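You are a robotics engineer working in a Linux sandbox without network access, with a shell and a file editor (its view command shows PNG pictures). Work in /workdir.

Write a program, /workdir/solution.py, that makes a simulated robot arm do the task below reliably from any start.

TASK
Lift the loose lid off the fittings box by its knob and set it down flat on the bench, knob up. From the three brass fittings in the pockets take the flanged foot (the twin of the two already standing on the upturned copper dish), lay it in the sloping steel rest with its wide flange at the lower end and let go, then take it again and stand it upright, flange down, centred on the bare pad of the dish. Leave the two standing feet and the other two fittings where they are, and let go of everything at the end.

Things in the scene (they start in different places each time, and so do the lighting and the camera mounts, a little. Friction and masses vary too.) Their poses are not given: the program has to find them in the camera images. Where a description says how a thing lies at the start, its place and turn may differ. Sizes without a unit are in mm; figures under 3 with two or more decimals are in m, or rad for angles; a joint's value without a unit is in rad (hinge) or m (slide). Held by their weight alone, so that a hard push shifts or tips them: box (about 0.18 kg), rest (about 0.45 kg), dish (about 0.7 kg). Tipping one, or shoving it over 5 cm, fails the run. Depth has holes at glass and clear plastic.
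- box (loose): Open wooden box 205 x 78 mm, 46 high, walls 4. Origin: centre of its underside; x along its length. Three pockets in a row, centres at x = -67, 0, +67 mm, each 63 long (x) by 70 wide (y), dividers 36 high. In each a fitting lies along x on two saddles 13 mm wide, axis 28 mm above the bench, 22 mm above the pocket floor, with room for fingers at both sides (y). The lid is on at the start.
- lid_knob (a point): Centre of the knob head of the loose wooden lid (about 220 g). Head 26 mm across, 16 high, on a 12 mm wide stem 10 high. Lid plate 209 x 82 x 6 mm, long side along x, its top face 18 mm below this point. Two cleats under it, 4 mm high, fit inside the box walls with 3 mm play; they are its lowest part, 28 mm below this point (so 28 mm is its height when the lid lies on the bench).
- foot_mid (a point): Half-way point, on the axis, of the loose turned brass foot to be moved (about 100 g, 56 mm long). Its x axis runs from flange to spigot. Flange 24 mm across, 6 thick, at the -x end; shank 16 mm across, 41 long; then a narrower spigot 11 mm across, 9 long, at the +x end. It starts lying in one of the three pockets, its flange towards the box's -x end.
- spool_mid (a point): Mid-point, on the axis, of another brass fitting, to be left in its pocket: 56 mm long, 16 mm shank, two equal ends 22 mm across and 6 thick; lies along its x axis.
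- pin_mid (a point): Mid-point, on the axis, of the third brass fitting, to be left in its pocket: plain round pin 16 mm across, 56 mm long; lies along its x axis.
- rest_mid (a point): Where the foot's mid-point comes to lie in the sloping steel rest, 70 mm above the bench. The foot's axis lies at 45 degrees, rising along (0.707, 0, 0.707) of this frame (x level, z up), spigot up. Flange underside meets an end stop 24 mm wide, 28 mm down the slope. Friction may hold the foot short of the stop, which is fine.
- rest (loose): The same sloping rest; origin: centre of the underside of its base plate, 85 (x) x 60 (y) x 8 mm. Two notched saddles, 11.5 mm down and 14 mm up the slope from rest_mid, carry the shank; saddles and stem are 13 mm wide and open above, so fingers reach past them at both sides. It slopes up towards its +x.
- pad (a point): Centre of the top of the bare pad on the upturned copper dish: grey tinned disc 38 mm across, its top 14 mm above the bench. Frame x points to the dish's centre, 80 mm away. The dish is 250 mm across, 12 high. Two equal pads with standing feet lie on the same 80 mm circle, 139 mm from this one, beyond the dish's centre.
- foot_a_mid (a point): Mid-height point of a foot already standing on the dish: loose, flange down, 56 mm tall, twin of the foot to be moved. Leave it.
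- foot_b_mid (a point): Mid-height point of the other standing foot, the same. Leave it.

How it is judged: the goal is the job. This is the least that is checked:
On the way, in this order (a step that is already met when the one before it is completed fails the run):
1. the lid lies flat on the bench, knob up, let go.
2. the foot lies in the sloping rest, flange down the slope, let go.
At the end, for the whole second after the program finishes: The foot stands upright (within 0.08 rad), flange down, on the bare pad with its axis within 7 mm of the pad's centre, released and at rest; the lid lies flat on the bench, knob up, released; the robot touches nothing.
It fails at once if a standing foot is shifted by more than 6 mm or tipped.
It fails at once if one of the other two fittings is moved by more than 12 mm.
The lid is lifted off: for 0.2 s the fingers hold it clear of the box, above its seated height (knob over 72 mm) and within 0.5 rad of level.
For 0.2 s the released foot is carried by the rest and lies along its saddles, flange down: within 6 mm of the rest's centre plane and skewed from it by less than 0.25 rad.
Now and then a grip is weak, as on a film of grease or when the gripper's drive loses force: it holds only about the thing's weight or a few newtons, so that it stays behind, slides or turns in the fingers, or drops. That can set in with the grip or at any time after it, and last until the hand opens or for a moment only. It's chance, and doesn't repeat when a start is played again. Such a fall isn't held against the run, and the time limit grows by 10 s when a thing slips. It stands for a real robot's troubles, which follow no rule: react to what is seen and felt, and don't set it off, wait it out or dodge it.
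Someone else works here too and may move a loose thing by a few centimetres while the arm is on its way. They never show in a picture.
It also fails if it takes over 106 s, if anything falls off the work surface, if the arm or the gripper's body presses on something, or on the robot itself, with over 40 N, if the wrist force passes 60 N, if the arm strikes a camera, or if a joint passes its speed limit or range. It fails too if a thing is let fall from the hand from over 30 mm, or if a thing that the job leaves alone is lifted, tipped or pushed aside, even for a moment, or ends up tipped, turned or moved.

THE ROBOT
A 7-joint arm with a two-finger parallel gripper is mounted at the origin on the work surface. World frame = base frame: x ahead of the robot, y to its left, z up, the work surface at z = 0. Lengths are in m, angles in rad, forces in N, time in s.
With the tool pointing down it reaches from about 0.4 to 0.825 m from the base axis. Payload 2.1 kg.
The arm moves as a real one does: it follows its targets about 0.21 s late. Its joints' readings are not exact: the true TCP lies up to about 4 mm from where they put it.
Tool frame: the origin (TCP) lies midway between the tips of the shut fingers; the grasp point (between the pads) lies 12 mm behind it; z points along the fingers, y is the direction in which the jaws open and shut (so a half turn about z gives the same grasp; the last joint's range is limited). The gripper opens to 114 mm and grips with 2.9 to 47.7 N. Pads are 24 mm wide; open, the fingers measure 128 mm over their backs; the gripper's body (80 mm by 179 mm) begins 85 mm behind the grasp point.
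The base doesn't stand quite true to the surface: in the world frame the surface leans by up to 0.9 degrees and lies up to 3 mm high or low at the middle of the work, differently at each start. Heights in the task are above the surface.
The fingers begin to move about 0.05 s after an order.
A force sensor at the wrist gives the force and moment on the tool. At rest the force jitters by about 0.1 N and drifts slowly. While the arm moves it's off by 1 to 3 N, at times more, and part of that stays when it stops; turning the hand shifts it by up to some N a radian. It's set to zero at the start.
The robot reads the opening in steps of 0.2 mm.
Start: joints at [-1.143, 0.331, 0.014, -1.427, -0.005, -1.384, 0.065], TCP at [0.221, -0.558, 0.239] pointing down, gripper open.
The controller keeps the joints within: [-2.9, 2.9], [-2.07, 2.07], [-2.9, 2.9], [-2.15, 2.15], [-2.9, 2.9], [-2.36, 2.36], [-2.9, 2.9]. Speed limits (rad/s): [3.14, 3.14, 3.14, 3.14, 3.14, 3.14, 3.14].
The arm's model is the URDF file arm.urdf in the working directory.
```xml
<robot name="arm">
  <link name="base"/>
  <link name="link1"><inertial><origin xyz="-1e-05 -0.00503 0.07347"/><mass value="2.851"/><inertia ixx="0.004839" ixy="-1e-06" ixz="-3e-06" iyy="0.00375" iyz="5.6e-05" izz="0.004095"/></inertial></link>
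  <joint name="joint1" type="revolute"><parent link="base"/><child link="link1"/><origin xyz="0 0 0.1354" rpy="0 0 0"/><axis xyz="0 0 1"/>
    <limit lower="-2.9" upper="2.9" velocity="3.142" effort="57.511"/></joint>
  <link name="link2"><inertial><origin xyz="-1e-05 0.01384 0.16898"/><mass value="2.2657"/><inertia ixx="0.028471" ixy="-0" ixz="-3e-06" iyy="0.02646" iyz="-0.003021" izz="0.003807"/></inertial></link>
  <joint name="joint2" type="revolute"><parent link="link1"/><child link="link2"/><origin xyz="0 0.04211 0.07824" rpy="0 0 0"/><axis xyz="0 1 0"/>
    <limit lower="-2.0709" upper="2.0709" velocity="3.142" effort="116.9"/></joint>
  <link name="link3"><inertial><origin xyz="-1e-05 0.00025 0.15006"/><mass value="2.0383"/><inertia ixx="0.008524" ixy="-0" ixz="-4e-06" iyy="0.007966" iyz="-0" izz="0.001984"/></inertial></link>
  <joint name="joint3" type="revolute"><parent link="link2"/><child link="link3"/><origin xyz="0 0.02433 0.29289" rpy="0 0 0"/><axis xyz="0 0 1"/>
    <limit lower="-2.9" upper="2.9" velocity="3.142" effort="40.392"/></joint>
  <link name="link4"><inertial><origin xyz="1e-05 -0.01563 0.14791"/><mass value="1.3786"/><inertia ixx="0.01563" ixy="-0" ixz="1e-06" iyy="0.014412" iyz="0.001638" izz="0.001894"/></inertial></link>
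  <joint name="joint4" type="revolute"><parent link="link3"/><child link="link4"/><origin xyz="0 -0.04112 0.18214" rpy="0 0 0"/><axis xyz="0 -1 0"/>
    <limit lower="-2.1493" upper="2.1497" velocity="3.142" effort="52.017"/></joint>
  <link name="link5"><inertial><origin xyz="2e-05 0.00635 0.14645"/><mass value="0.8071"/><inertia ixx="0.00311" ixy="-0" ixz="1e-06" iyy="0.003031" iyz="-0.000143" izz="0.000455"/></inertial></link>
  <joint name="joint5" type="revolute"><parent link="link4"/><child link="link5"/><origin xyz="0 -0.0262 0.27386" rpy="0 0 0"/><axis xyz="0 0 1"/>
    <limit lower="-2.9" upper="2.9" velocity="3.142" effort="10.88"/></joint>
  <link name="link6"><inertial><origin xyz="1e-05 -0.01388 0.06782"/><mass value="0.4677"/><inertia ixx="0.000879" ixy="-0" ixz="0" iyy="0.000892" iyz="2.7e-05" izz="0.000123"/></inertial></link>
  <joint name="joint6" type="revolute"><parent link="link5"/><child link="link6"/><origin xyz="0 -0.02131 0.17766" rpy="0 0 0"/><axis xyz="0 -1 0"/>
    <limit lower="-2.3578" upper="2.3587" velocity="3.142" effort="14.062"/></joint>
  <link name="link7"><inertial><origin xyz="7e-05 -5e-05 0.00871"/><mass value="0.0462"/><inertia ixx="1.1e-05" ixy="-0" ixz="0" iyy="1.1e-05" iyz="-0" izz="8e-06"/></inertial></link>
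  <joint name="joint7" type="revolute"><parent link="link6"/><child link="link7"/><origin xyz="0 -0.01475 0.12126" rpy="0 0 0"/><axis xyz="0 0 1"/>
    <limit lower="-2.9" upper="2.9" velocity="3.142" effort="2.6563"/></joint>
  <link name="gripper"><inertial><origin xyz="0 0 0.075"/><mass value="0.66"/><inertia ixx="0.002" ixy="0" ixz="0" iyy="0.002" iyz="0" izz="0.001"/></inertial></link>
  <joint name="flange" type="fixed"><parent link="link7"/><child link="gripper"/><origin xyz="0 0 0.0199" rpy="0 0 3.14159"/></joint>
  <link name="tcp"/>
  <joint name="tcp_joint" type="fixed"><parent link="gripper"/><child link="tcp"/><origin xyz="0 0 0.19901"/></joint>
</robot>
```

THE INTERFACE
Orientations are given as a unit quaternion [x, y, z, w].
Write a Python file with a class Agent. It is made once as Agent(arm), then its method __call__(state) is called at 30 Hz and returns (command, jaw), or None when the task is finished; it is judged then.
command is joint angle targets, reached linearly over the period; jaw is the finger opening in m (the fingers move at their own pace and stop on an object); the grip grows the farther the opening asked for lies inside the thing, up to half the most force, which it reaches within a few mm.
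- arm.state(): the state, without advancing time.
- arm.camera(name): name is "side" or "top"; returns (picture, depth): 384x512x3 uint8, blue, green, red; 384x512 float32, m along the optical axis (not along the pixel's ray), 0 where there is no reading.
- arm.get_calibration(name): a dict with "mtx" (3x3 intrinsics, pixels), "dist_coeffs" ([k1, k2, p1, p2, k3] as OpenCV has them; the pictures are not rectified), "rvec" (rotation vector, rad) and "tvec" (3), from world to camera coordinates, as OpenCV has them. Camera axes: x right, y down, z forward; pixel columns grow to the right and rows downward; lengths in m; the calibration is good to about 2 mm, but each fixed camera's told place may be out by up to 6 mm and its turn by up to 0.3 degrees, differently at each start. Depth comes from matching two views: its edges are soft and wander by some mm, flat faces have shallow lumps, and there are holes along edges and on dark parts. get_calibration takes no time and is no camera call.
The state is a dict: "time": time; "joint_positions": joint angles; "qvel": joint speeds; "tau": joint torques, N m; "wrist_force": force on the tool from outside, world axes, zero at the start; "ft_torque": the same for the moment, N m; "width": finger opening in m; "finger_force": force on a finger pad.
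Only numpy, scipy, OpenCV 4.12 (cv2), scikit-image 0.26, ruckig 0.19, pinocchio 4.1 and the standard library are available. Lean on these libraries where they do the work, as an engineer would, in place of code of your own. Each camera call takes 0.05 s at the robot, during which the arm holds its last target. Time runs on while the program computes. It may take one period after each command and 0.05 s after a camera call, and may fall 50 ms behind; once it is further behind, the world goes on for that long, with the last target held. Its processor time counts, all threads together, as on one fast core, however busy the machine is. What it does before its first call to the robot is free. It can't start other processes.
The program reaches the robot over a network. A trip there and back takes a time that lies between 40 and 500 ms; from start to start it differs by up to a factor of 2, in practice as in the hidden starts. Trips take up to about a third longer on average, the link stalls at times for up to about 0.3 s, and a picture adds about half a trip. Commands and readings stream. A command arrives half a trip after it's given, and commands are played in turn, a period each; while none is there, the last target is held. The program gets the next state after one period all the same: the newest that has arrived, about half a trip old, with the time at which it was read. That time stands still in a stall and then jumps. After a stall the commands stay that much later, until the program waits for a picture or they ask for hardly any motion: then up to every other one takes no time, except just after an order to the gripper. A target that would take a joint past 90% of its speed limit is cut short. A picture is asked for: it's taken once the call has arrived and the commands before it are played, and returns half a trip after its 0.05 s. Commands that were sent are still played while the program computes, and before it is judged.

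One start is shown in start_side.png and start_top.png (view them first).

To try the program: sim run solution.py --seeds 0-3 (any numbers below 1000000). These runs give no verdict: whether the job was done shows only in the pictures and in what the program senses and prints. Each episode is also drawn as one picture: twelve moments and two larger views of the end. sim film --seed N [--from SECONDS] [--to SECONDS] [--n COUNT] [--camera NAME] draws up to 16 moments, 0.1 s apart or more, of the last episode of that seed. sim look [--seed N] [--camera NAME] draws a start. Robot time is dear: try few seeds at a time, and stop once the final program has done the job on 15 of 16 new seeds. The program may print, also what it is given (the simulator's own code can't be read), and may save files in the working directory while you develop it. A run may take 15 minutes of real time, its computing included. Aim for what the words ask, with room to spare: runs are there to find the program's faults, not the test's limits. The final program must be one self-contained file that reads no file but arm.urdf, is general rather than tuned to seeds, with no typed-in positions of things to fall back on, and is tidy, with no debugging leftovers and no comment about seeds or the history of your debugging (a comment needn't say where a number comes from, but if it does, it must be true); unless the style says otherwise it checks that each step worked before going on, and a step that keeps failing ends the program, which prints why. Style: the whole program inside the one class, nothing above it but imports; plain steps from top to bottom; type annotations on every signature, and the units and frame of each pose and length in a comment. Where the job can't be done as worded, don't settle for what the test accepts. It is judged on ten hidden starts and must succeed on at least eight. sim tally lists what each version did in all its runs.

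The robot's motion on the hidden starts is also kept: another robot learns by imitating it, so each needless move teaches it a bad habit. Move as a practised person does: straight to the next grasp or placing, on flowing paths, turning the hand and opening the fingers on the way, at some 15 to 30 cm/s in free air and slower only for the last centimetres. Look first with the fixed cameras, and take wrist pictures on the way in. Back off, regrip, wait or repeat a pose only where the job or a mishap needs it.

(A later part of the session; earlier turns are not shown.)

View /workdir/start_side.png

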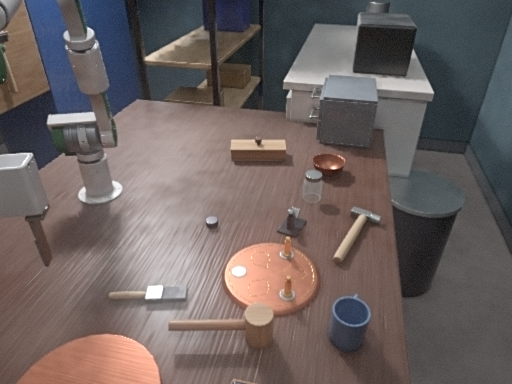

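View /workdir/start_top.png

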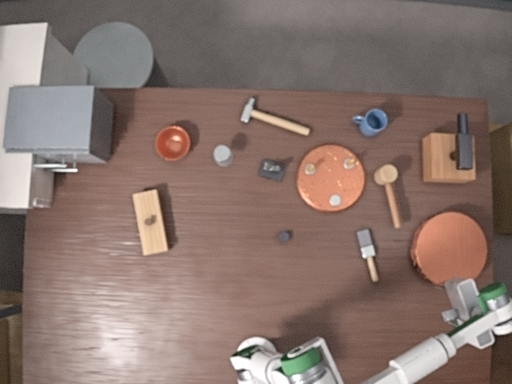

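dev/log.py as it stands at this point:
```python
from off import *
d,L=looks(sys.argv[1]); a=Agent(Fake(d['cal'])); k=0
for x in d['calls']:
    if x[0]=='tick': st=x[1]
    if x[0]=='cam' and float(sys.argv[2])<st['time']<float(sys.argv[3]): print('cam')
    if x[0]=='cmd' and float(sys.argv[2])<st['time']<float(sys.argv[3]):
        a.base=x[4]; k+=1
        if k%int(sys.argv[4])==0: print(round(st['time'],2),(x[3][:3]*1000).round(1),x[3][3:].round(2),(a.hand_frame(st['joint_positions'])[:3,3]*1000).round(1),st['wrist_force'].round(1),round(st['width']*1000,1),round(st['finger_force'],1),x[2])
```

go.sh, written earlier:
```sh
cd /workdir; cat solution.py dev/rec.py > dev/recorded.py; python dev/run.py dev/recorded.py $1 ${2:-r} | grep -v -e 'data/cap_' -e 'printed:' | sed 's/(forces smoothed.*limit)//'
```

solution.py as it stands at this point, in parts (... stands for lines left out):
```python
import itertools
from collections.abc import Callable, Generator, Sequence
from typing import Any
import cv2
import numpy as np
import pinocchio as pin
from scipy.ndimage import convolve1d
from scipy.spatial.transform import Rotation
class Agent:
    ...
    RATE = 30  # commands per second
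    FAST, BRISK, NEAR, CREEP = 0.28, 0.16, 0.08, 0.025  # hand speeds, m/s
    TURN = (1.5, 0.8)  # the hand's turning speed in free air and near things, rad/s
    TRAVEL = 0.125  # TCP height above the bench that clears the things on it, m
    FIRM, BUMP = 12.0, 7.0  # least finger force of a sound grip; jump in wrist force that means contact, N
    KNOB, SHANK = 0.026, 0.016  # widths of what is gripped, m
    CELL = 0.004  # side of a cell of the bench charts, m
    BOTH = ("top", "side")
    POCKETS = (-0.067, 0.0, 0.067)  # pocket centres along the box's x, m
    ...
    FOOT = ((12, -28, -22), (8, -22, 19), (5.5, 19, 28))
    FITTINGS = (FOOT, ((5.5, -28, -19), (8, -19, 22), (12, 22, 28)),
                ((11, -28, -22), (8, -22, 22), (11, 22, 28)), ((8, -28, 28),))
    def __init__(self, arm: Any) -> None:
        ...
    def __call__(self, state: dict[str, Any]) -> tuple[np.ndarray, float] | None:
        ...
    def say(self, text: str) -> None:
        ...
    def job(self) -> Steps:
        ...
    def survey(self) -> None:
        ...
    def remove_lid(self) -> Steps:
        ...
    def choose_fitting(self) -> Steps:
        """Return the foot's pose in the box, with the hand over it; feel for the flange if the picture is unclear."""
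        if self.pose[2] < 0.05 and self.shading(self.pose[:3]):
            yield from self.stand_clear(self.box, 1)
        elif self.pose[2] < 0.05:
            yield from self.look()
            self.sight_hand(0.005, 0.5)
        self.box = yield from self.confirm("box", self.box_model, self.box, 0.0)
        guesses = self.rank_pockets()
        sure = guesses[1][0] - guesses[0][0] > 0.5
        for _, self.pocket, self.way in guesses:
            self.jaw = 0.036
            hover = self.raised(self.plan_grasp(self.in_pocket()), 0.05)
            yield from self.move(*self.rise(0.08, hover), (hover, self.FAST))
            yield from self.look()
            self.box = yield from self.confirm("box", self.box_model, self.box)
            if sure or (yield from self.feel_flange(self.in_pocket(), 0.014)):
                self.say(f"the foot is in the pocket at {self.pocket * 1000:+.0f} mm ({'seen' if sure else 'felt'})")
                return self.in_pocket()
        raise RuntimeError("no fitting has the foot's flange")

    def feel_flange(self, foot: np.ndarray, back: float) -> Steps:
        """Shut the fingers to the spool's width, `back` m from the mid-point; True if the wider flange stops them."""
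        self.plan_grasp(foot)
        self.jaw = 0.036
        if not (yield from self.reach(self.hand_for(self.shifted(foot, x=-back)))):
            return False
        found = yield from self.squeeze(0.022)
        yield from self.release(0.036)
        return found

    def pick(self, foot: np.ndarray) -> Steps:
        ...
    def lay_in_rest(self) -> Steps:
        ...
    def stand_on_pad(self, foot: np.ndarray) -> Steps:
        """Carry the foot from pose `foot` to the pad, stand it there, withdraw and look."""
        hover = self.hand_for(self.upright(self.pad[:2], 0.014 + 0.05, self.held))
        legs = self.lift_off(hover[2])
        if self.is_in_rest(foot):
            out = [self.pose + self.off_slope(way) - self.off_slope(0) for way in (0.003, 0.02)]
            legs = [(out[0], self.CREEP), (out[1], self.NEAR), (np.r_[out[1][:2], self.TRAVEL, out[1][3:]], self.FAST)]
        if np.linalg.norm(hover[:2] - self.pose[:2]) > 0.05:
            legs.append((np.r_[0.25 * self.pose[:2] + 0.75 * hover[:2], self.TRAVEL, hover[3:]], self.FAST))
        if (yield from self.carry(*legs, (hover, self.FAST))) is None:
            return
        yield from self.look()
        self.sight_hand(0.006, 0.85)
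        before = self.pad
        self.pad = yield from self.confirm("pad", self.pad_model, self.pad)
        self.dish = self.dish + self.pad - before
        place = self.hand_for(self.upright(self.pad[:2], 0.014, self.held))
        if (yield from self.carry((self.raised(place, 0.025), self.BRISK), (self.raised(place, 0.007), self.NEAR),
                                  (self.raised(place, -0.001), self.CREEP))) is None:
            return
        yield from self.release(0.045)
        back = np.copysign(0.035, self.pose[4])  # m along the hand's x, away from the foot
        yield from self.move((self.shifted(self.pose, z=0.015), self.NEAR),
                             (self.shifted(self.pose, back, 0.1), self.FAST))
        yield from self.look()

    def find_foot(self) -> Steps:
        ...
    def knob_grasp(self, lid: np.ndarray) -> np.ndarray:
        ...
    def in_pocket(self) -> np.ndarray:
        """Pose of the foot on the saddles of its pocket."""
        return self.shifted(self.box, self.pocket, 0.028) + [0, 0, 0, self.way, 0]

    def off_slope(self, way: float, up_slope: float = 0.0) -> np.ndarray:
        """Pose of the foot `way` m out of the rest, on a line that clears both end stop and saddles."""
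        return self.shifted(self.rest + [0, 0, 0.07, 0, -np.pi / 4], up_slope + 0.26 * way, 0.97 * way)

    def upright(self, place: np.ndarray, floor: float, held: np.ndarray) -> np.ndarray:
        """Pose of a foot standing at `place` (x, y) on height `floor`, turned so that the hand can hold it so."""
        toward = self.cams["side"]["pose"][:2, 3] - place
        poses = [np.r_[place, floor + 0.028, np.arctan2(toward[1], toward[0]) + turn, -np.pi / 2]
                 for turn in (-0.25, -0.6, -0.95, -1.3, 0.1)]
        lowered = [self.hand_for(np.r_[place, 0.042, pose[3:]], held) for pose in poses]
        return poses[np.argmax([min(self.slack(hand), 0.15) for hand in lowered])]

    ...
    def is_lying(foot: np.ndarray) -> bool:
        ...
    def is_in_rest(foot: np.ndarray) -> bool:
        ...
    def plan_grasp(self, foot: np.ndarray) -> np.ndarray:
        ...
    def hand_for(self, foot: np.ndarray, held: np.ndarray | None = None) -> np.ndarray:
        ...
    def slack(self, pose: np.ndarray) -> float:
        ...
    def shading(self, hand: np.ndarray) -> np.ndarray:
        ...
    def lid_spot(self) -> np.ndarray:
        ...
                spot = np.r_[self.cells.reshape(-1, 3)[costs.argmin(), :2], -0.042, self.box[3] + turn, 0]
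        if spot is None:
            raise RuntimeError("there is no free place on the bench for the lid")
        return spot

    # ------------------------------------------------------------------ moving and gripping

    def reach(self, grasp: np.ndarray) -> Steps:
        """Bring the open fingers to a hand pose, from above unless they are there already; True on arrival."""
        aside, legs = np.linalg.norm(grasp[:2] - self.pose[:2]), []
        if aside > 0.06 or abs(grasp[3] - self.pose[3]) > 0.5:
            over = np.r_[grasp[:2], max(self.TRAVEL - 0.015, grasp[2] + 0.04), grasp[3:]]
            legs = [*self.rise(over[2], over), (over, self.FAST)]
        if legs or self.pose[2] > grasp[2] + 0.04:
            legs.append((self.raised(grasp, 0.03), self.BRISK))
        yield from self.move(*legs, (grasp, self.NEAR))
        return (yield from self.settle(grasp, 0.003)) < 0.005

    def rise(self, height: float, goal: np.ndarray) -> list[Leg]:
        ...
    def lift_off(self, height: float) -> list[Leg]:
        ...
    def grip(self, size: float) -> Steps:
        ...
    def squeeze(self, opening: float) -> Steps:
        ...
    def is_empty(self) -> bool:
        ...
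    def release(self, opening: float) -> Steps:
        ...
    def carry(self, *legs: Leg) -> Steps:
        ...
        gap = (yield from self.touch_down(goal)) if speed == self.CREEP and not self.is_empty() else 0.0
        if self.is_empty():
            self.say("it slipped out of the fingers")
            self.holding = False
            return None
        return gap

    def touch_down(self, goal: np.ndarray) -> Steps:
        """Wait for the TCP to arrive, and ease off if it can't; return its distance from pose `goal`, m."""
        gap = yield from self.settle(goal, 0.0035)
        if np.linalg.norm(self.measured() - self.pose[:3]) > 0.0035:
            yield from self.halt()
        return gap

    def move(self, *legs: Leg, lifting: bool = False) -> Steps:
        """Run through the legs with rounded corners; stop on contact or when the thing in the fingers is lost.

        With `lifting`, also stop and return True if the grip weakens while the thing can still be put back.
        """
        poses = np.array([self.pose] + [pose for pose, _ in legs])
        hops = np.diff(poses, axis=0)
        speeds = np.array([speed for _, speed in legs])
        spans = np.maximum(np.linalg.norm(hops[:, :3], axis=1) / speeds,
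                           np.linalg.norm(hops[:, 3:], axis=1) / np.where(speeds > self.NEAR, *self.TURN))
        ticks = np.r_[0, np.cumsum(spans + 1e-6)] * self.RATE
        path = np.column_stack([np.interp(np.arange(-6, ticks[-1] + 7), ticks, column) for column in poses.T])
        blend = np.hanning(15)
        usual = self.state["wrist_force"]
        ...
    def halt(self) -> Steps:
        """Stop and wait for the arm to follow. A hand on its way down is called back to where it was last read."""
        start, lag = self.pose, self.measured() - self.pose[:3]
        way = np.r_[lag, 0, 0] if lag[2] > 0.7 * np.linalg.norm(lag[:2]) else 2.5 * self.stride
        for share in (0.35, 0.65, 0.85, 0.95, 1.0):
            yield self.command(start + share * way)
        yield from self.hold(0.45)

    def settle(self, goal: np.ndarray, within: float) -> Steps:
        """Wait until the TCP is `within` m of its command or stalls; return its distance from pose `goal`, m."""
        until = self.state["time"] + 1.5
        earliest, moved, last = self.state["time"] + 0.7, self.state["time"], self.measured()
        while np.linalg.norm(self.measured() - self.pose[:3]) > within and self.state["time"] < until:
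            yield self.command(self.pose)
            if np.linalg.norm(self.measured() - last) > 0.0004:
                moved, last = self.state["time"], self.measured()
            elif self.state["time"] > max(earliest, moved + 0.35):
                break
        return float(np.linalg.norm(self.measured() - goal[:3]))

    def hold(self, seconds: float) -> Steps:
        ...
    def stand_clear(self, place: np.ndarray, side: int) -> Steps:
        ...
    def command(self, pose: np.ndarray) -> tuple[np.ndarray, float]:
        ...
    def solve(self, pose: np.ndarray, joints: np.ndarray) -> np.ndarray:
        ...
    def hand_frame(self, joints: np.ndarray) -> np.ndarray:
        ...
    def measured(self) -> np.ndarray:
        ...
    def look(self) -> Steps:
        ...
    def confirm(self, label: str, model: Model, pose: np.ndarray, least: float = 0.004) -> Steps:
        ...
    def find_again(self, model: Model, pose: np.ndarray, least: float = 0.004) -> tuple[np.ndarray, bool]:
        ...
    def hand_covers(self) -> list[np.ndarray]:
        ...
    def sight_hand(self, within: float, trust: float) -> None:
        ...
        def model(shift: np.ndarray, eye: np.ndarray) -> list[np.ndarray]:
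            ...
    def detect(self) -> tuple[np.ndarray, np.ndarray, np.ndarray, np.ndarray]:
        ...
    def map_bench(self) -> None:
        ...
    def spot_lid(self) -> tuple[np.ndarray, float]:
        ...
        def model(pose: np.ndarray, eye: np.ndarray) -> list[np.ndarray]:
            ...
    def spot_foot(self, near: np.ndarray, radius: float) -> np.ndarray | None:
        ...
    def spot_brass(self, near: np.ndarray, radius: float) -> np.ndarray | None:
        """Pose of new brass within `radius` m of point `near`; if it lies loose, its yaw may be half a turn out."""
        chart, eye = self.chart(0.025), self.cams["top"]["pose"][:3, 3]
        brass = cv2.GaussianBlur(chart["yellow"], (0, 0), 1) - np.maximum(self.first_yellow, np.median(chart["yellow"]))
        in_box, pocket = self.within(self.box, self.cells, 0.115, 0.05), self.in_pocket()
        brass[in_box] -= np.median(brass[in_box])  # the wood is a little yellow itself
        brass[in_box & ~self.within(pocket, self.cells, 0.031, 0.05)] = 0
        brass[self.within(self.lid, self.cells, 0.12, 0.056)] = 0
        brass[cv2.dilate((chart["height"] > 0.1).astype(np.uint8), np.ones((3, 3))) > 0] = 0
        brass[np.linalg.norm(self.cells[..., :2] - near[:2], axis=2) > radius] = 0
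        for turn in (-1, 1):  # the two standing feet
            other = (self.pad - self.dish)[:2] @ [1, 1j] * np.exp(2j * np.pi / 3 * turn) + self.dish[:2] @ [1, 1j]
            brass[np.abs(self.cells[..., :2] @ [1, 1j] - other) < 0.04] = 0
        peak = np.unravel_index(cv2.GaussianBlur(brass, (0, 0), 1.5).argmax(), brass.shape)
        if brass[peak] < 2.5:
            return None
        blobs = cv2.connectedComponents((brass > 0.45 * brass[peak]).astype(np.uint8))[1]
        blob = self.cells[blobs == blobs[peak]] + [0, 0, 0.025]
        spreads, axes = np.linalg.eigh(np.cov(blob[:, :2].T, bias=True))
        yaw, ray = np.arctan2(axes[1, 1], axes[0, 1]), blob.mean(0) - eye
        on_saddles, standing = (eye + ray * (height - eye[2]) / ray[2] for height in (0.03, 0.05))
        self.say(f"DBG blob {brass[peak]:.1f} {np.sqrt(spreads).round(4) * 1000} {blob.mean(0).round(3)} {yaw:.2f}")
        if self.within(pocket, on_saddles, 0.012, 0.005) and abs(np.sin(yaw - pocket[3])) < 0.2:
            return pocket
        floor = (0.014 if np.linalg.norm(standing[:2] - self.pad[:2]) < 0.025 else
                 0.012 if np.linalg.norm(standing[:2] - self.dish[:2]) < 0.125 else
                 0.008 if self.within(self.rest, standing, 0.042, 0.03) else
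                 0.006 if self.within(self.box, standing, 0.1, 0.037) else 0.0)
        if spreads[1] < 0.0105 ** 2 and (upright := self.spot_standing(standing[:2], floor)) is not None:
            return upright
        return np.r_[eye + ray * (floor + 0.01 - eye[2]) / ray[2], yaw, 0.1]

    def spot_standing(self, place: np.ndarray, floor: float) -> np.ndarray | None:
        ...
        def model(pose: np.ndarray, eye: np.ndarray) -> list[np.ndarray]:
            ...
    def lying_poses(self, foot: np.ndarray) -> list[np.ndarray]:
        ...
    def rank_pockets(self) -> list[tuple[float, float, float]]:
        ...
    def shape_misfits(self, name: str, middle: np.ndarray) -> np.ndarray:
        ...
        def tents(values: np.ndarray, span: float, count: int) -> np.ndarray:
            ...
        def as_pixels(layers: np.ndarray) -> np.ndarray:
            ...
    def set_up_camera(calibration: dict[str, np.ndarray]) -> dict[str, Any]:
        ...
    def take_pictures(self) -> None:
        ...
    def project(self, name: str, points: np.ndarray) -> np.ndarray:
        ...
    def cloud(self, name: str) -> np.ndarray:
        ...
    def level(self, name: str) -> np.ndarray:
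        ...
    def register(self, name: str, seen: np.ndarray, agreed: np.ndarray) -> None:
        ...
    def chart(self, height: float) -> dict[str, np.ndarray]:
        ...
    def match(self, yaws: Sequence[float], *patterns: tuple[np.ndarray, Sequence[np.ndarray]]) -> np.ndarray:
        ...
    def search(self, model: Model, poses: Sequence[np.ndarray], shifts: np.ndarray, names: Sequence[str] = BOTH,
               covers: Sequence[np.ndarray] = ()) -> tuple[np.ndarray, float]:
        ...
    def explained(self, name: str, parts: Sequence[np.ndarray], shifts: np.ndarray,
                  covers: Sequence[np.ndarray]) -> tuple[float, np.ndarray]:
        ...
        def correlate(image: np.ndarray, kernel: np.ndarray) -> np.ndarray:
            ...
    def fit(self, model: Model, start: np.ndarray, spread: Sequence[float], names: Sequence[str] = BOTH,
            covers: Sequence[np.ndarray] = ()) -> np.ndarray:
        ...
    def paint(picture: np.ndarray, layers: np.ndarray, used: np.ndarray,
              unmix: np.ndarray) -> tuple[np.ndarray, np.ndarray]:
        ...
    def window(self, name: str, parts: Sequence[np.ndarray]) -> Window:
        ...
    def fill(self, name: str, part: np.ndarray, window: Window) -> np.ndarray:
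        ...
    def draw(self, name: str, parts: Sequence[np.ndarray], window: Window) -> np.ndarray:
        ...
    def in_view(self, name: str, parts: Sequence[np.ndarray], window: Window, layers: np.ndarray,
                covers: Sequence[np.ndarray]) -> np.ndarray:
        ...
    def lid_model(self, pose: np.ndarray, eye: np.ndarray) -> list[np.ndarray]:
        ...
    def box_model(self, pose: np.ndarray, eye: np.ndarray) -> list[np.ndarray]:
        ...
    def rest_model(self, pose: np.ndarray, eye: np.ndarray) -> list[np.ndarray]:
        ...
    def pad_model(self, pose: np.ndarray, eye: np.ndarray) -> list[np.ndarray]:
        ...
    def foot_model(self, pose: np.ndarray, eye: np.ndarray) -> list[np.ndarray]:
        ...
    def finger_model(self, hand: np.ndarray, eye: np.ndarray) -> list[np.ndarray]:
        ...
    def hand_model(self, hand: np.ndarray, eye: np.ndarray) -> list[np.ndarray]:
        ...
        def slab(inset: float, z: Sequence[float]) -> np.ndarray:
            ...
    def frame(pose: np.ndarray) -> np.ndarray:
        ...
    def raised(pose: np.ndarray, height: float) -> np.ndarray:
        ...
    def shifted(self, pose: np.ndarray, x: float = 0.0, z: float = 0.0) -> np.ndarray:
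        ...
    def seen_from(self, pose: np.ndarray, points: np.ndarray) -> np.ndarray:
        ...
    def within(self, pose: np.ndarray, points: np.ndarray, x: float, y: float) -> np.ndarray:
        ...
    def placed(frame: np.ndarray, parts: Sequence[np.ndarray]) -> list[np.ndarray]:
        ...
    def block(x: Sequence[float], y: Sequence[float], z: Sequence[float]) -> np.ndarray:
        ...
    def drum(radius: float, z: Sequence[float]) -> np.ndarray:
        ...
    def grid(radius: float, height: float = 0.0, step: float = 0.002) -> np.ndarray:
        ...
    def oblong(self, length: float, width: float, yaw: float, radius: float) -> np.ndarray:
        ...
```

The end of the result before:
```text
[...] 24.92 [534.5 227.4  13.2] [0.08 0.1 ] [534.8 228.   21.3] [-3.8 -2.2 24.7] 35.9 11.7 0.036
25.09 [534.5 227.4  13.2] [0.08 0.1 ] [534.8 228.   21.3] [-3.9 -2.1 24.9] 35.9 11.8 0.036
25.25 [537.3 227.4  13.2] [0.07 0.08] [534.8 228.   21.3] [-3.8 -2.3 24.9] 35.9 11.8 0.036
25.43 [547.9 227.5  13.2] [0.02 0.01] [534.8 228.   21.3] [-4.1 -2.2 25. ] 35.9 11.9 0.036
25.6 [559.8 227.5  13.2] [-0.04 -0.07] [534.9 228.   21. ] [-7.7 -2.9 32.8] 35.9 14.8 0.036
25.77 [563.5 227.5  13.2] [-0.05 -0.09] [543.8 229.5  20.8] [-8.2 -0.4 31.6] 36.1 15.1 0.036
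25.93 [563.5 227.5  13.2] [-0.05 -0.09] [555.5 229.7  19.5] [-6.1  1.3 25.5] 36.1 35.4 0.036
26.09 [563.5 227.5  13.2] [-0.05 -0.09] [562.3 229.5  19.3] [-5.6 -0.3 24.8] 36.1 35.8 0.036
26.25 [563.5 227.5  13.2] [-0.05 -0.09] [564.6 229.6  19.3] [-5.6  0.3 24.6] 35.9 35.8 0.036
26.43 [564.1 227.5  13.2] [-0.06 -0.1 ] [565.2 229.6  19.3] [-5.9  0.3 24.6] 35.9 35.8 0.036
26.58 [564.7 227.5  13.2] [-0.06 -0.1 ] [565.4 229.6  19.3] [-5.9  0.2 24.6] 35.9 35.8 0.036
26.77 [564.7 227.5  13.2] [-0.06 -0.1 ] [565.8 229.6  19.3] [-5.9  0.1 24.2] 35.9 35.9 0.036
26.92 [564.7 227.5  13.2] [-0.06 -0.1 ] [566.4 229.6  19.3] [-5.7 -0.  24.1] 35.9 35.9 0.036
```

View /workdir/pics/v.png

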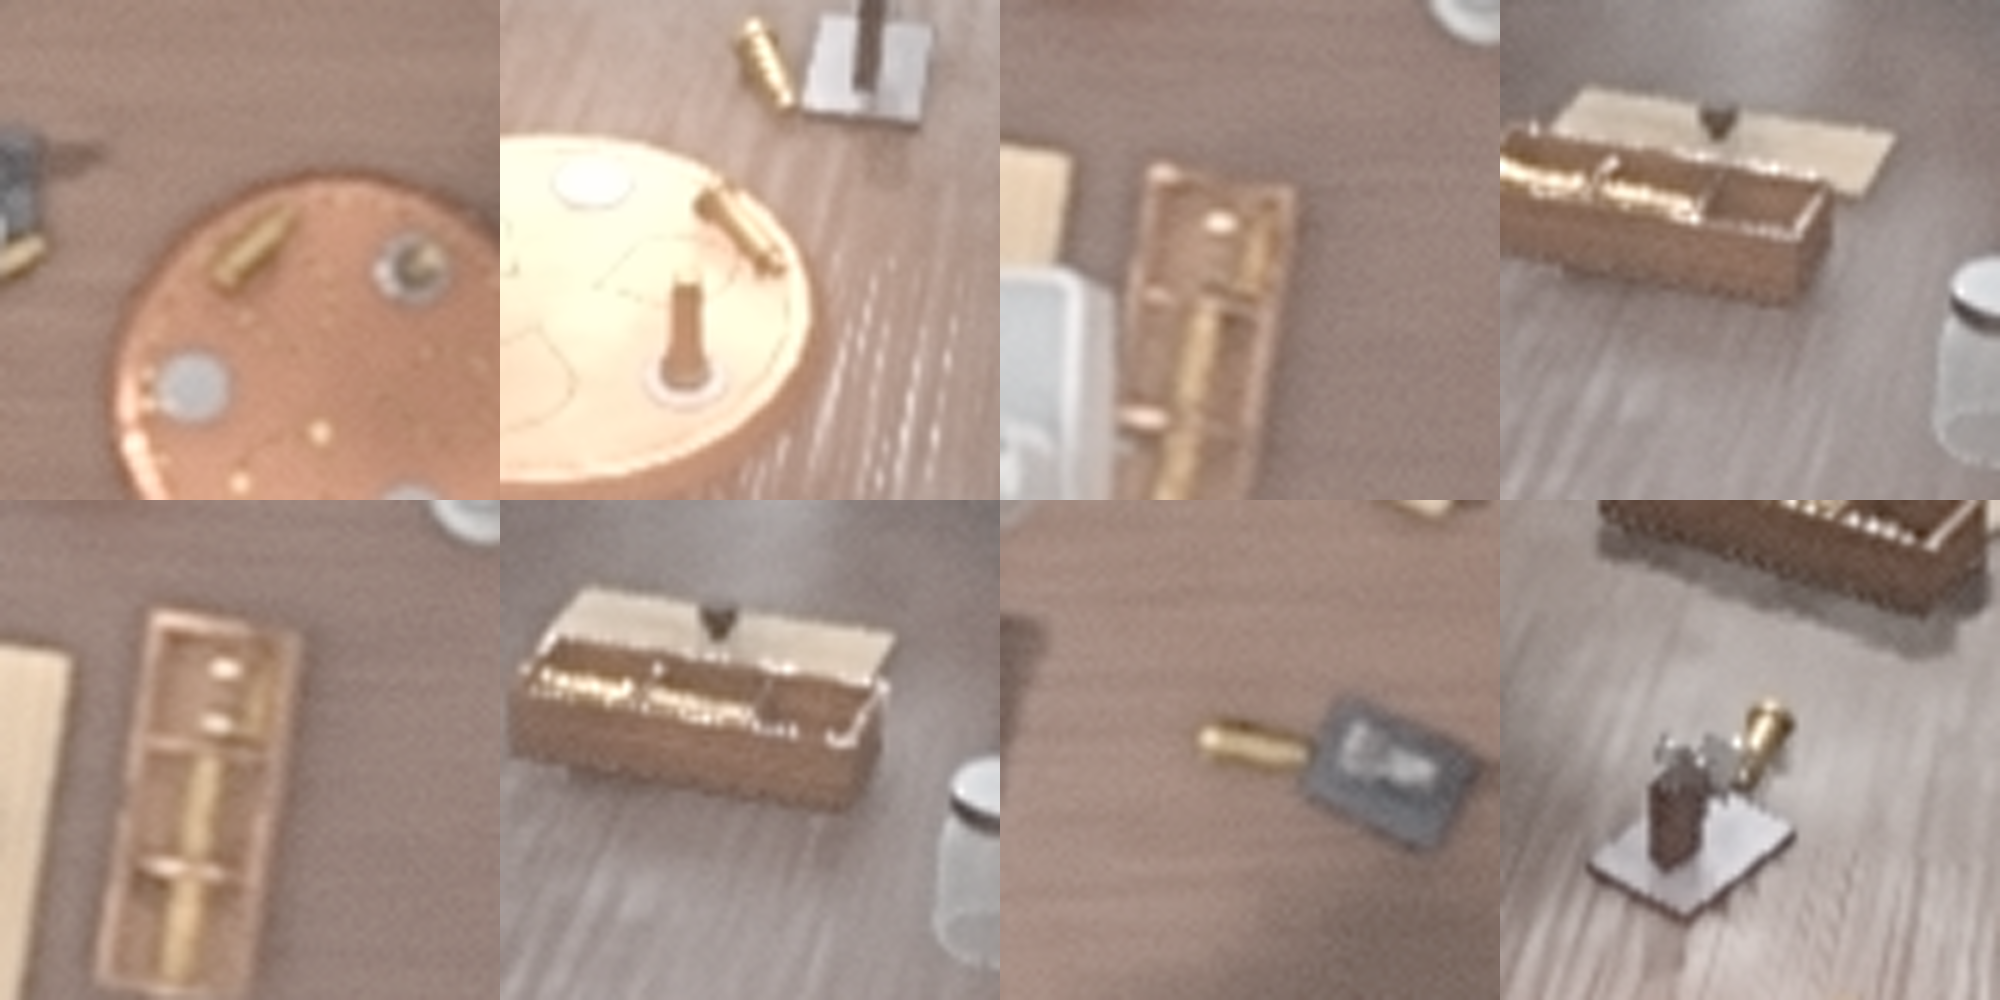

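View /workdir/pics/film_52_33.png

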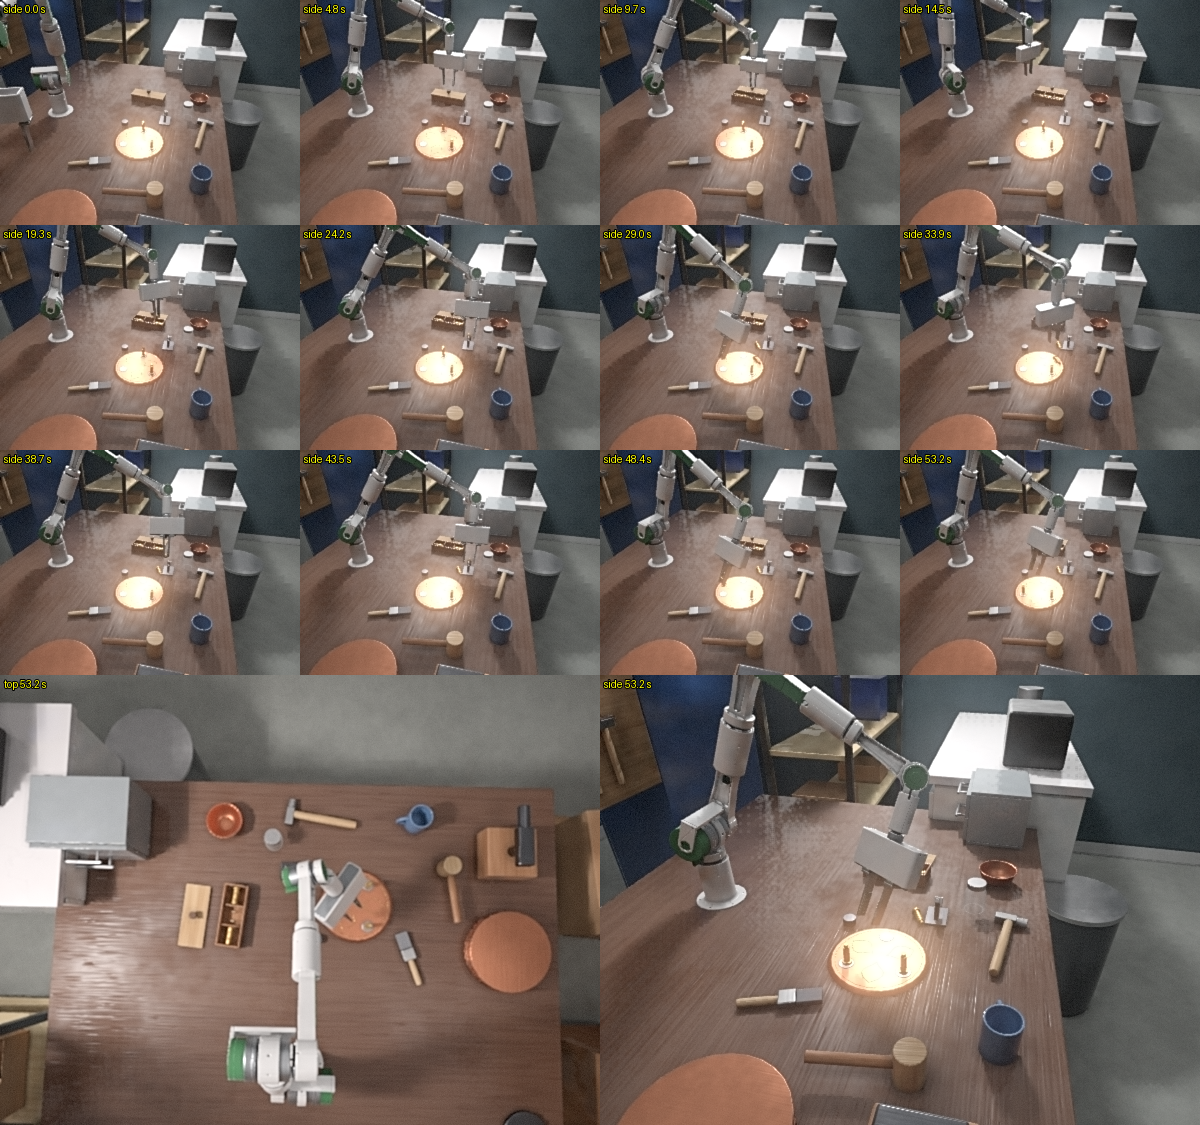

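```bash
cd /workdir && export OMP_NUM_THREADS=1; python dev/log.py g33 8.4 11 2 | cut -c1-125; python dev/log.py g33 11 54 1 | awk -F'[][]' '{split($8,f," "); if (f[3]>6) print}' | head
```

```text
8.43 [476.  376.   37.8] [-1.69  0.  ] [476.  320.4  94.5] [ 0.3  2.1 -1.7] 25.4 23.9 0.023
8.49 [476.  376.   30.9] [-1.69  0.  ] [476.2 335.   92.7] [ 0.4  1.2 -2.5] 25.4 23.8 0.023
8.56 [476.  376.   26.1] [-1.69  0.  ] [476.9 350.5  88.4] [-0.4  1.8 -1.5] 25.4 23.9 0.023
8.64 [476.  376.   22.5] [-1.69  0.  ] [476.4 364.   78.3] [ 0.8  0.2 -2.7] 25.4 23.9 0.023
8.72 [476.  376.   19.9] [-1.69  0.  ] [475.6 370.5  65.8] [ 0.7 -0.4 -2.7] 25.4 23.9 0.023
8.78 [476. 376.  18.] [-1.69  0.  ] [475.7 373.5  57.2] [ 0.   0.  -0.6] 25.4 23.8 0.023
8.84 [476.  376.   16.7] [-1.69  0.  ] [477.  376.2  48.5] [-0.2  0.  -0.2] 25.4 23.8 0.023
8.89 [476.  376.   15.7] [-1.69  0.  ] [477.8 377.8  42.1] [ 0.1  1.  -0.3] 25.4 23.8 0.023
8.97 [476.7 376.6  22.9] [-1.69  0.  ] [478.  377.8  36.9] [-1.1  1.3 21.5] 25.4 23.8 0.023
9.05 [477.7 377.5  33.7] [-1.69  0.  ] [478.1 378.   36.4] [-6.3 -2.8 33.7] 25.4 23.8 0.023
9.11 [478.  377.8  36.9] [-1.69  0.  ] [478.1 378.1  36.3] [-9.7 -4.7 40.4] 25.4 23.8 0.023
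9.18 [478.  377.8  36.9] [-1.69  0.  ] [478.2 379.   36.3] [-10.   -3.7  39.5] 24.2 20.1 0.023
9.24 [478.  377.8  36.9] [-1.69  0.  ] [478.  379.1  36.3] [-11.   -4.2  41.7] 23.3 21.3 0.023
9.31 [478.  377.8  36.9] [-1.69  0.  ] [477.9 379.1  36.3] [-10.4  -4.   40.1] 23.3 20.6 0.023
9.38 [478.  377.8  36.9] [-1.69  0.  ] [477.9 379.1  36.3] [-9.2 -3.4 37.4] 23.1 19.1 0.023
9.45 [478.  377.8  36.9] [-1.69  0.  ] [477.9 379.1  36.7] [-4.8 -1.3 20.5] 23.1 10.7 0.023
9.48 [478.  377.8  36.9] [-1.69  0.  ] [477.9 379.   36.8] [-3.6 -0.7 16.9] 23.1 8.8 0.023
9.57 [478.  377.8  36.9] [-1.69  0.  ] [477.8 379.   37.1] [-1.8  0.5 11.4] 23.1 5.8 0.023
9.64 [478.  377.8  36.9] [-1.69  0.  ] [477.8 378.9  37.2] [-0.6  1.2  8.6] 23.1 4.4 0.045
9.7 [478.  377.8  36.9] [-1.69  0.  ] [477.8 378.9  37.3] [-0.3  1.4  7.3] 23.1 3.7 0.045
9.74 [478.  377.8  36.9] [-1.69  0.  ] [477.8 378.9  37.3] [-0.5  1.2  7. ] 23.1 3.5 0.045
9.84 [478.  377.8  36.9] [-1.69  0.  ] [477.8 378.9  37.3] [-0.2  1.1  6.8] 23.3 3.4 0.045
9.89 [478.  377.8  36.9] [-1.69  0.  ] [479.5 378.8  37.4] [0.3 0.1 6.6] 26.8 3.1 0.045
9.97 [478.  377.8  36.9] [-1.69  0.  ] [480.1 377.6  37. ] [ 0.9 -1.4 -0.5] 36.6 0.0 0.045
10.04 [478.  377.8  38.1] [-1.69  0.  ] [478.2 376.5  37.1] [-1.4  0.3  0.5] 42.9 0.0 0.045
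10.11 [478.  377.8  42.5] [-1.69  0.  ] [479.8 378.4  37. ] [1.5 0.4 0. ] 44.5 0.0 0.045
10.18 [478.  377.8  51.8] [-1.69  0.  ] [477.7 377.9  36.8] [ 0.3  0.3 -1.4] 45.0 0.0 0.045
10.25 [478.  377.8  66.1] [-1.69  0.  ] [477.4 377.7  36.8] [ 0.5  0.3 -0.5] 45.0 0.0 0.045
10.31 [477.7 377.9  83.4] [-1.69  0.  ] [478.  377.6  36.9] [ 0.4  0.1 -0.5] 45.0 0.0 0.045
10.38 [475.9 378.4 100.3] [-1.68  0.  ] [477.9 377.3  36.9] [ 0.1  0.4 -0.5] 45.0 0.0 0.045
10.45 [470.5 380.1 113.8] [-1.67  0.  ] [477.2 377.   37.8] [ 0.1  0.4 -1. ] 45.0 0.0 0.045
10.51 [460.2 383.2 122.8] [-1.65  0.  ] [476.2 376.4  41.5] [-0.4 -0.  -1.7] 45.0 0.0 0.045
10.57 [445.6 387.6 127.7] [-1.61  0.  ] [474.8 375.4  50.5] [-0.3 -0.4  0.1] 45.0 0.0 0.045
10.64 [428.5 392.8 130.2] [-1.57  0.  ] [475.2 376.2  63.1] [ 0.1 -0.2 -0.6] 45.0 0.0 0.045
10.71 [410.8 398.1 132.1] [-1.53  0.  ] [476.2 377.2  77.5] [ 2.2  0.3 -1.2] 45.0 0.0 0.045
10.77 [393.  403.5 134. ] [-1.49  0.  ] [476.  377.6  90. ] [1.  0.1 0.2] 45.0 0.0 0.045
10.82 [375.2 408.9 135.9] [-1.45  0.  ] [473.  377.  101.2] [ 0.9 -0.3  0.4] 45.0 0.0 0.045
10.92 [357.5 414.3 137.8] [-1.41  0.  ] [461.9 380.2 116.2] [0.8 0.3 1.1] 45.0 0.0 0.045
10.97 [339.7 419.6 139.7] [-1.37  0.  ] [452.  385.6 122.8] [ 1.3  1.4 -0.6] 45.0 0.0 0.045
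```

```bash
cd /workdir && export OMP_NUM_THREADS=1 && python - <<'E'
s=open('solution.py').read()
def R(a,b):
    global s
    assert s.count(a)==1,a
    s=s.replace(a,b)
def between(a,b,new):
    global s
    i=s.index(a); j=s.index(b,i); s=s[:i]+new+s[j:]
between("        if np.linalg.norm(hover[:2] - self.pose[:2]) > 0.05:","        if (yield from self.carry(*legs, (hover",'''        if np.linalg.norm(hover[:2] - self.pose[:2]) > 0.05:
            legs += [(pose, self.FAST) for pose in self.past_standing_feet(legs[-1][0], hover)]
''')
R('''    def upright(self,''','''    def standing_feet(self) -> np.ndarray:
        """Where the two feet that are left alone stand, as points on the bench."""
        turns = Rotation.from_euler("z", [[120], [-120]], degrees=True)
        return self.dish[:3] + turns.apply((self.pad - self.dish)[:3])

    def past_standing_feet(self, start: np.ndarray, goal: np.ndarray) -> list[np.ndarray]:
        """Hand poses at travel height on the way from `start` to `goal`, so that a slip won't hit a standing foot."""
        way, poses = goal - start, [start]
        for foot in self.standing_feet():
            share = (foot - start[:3])[:2] @ way[:2] / (way[:2] @ way[:2])
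            pose = start + share * way
            aside = (pose[:3] - foot)[:2]
            if 0 < share < 1 and np.linalg.norm(aside) < 0.065:
                poses[1:] = [np.r_[foot[:2] + 0.07 * aside / np.linalg.norm(aside), self.TRAVEL, pose[3:]]]
        return [*poses[1:], np.r_[0.25 * poses[-1][:2] + 0.75 * goal[:2], self.TRAVEL, goal[3:]]]

    def upright(self,''')
between("        for turn in (-1, 1):  # the two standing feet","        peak = np.unravel",'''        for other in self.standing_feet():
            brass[np.linalg.norm(self.cells - other, axis=2) < 0.04] = 0
''')
R("def reach(self, grasp: np.ndarray) -> Steps:","def reach(self, grasp: np.ndarray, speed: float = NEAR) -> Steps:")
R('''        yield from self.move(*legs, (grasp, self.NEAR))
        return (yield from self.settle(grasp, 0.003)) < 0.005
''','''        yield from self.move(*legs, (grasp, speed))
        if (yield from self.touch_down(grasp)) < 0.005:
            return True
        self.say("something is in the fingers' way")
        yield from self.move((self.raised(self.pose, 0.04), self.BRISK))
        return False
''')
R("self.reach(self.hand_for(self.shifted(foot, x=-back)))","self.reach(self.hand_for(self.shifted(foot, x=-back)), self.NEAR / 2)")
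between("    def touch_down(","    def move(",'''    def touch_down(self, goal: np.ndarray) -> Steps:
        """Wait for the TCP to arrive, and ease off if it stalls or presses; return its distance from `goal`, m."""
        began = moved = self.state["time"]
        last, usual = self.measured(), self.state["wrist_force"][2]
        while np.linalg.norm(self.measured() - self.pose[:3]) > 0.0035:
            now = self.state["time"]
            if np.linalg.norm(self.measured() - last) > 0.0004:
                moved, last = now, self.measured()
            stalled = max(began + 0.7, moved + 0.35) < now or now > began + 2.0
            if stalled or self.state["wrist_force"][2] > usual + self.BUMP:
                yield from self.halt()
                break
            yield self.command(self.pose)
        return float(np.linalg.norm(self.measured() - goal[:3]))

''')
between("    def settle(","    def hold(","")
R("guesses[0][0] > 0.5","guesses[0][0] > 0.4")
open('solution.py','w').write(s)
E
grep -n "settle" solution.py; bash dev/go.sh 35-42 c | grep -v "DBG hand"; sim tally | tail -2
```

```text
seed 35: ran (30.57 s, 1.43 s of it while the program computed)
  peaks : {'wrist_N': 6.68, 'joint_speed': 0.55}; upsets: ['rest was moved 22 mm at 3.5 s']
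      9.4 s  the lid lies on the bench
     10.2 s  DBG pockets [(-21.08, -0.067, 0), (-19.9, 0.0, 0), (-19.53, -0.067, 3)]
     12.6 s  the foot is in the pocket at -67 mm (seen)
     17.5 s  the rest has moved by 22 mm
     20.1 s  DBG slope 21.8 15.9
     20.1 s  the foot lies in the rest
     29.1 s  DBG standing 67 [ 3.1 -2.8]
     29.1 s  the foot stands 4.2 mm from the pad's centre
seed 36: ran (31.37 s, 1.43 s of it while the program computed)
  peaks : {'wrist_N': 6.2, 'joint_speed': 0.58}
     10.0 s  the lid lies on the bench
     10.8 s  DBG pockets [(-20.21, 0.0, 0), (-19.36, -0.067, 3), (-18.9, 0.067, 0)]
     13.2 s  the foot is in the pocket at +0 mm (seen)
     20.8 s  DBG slope 26.3 17.5
     20.8 s  the foot lies in the rest
     29.9 s  DBG standing 41 [1.2 1.8]
     29.9 s  the foot stands 2.2 mm from the pad's centre
seed 37: ran (2.13 s, 0.36 s of it while the program computed)
  peaks : {'wrist_N': 0.33, 'joint_speed': 0.01}
      0.4 s  giving up: the side camera doesn't show the pad
seed 38: ran (33.54 s, 1.43 s of it while the program computed)
  peaks : {'wrist_N': 2.77, 'joint_speed': 0.58}; upsets: ['rest was moved 34 mm at 3.4 s']
      9.8 s  the lid lies on the bench
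     10.7 s  DBG pockets [(-22.79, -0.067, 0), (-22.02, 0.0, 3), (-21.7, 0.067, 0)]
     13.1 s  the foot is in the pocket at -67 mm (seen)
     17.7 s  the rest has moved by 34 mm
     20.3 s  DBG slope 23.2 16.7
     20.3 s  the foot lies in the rest
     23.9 s  the grip is weak: putting it back to grip again
     32.1 s  DBG standing 36 [0.7 4.5]
     32.1 s  the foot stands 4.5 mm from the pad's centre
seed 39: ran (38.03 s, 1.37 s of it while the program computed)
  peaks : {'wrist_N': 10.16, 'joint_speed': 0.52}
      8.1 s  the grip is weak: putting it back to grip again
     11.9 s  the lid lies on the bench
     12.6 s  DBG pockets [(-22.98, -0.067, 0), (-22.02, 0.0, 3), (-21.85, -0.067, 3)]
     15.1 s  the foot is in the pocket at -67 mm (seen)
     17.6 s  the grip is weak: putting it back to grip again
     24.8 s  DBG slope 32.8 23.1
     24.8 s  the foot lies in the rest
     28.2 s  the grip is weak: putting it back to grip again
     36.6 s  DBG standing 51 [ 1.  -4.2]
     36.6 s  the foot stands 4.4 mm from the pad's centre
seed 40: ran (32.09 s, 1.4 s of it while the program computed)
  peaks : {'wrist_N': 2.7, 'joint_speed': 0.54}
     10.1 s  the lid lies on the bench
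     10.9 s  DBG pockets [(-23.81, -0.067, 0), (-22.92, 0.0, 0), (-22.43, -0.067, 3)]
     13.5 s  the foot is in the pocket at -67 mm (seen)
     20.9 s  DBG slope 29.0 21.4
     20.9 s  the foot lies in the rest
     30.7 s  DBG standing 52 [ 2.4 -0.1]
     30.7 s  the foot stands 2.4 mm from the pad's centre
seed 41: ran (29.67 s, 1.44 s of it while the program computed)
  peaks : {'wrist_N': 3.31, 'joint_speed': 0.64}; upsets: ['rest was moved 15 mm at 3.1 s']
      9.2 s  the lid lies on the bench
      9.9 s  DBG pockets [(-20.43, -0.067, 0), (-19.53, 0.0, 0), (-19.23, 0.0, 3)]
     12.3 s  the foot is in the pocket at -67 mm (seen)
     16.9 s  the rest has moved by 14 mm
     19.3 s  DBG slope 23.8 16.5
     19.3 s  the foot lies in the rest
     28.2 s  DBG standing 54 [ 0.6 -2.1]
     28.2 s  the foot stands 2.2 mm from the pad's centre
seed 42: ran (31.48 s, 1.35 s of it while the program computed)
  peaks : {'wrist_N': 3.04, 'joint_speed': 0.62}
     10.0 s  the lid lies on the bench
     10.8 s  DBG pockets [(-23.17, 0.0, 0), (-21.51, 0.067, 3), (-21.43, 0.0, 3)]
     13.3 s  the foot is in the pocket at +0 mm (seen)
     20.3 s  DBG slope 19.8 13.9
     20.3 s  the foot lies in the rest
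     30.1 s  DBG standing 68 [1.7 1.9]
     30.1 s  the foot stands 2.5 mm from the pad's centre
seed 35 drawn, picture: /workdir/pics/film_61_35.png
seed 36 drawn, picture: /workdir/pics/film_61_36.png
seed 38 drawn, picture: /workdir/pics/film_61_38.png
seed 39 drawn, picture: /workdir/pics/film_61_39.png
seed 40 drawn, picture: /workdir/pics/film_61_40.png
seed 41 drawn, picture: /workdir/pics/film_61_41.png
seed 42 drawn, picture: /workdir/pics/film_61_42.png
8 run

version 15, dev/recorded.py: 8 runs, on seeds 35-42; peak wrist force 10 N, highest fall 1 mm, largest shift of a thing to be left alone 2 mm
The program as it stands hasn't run.
```

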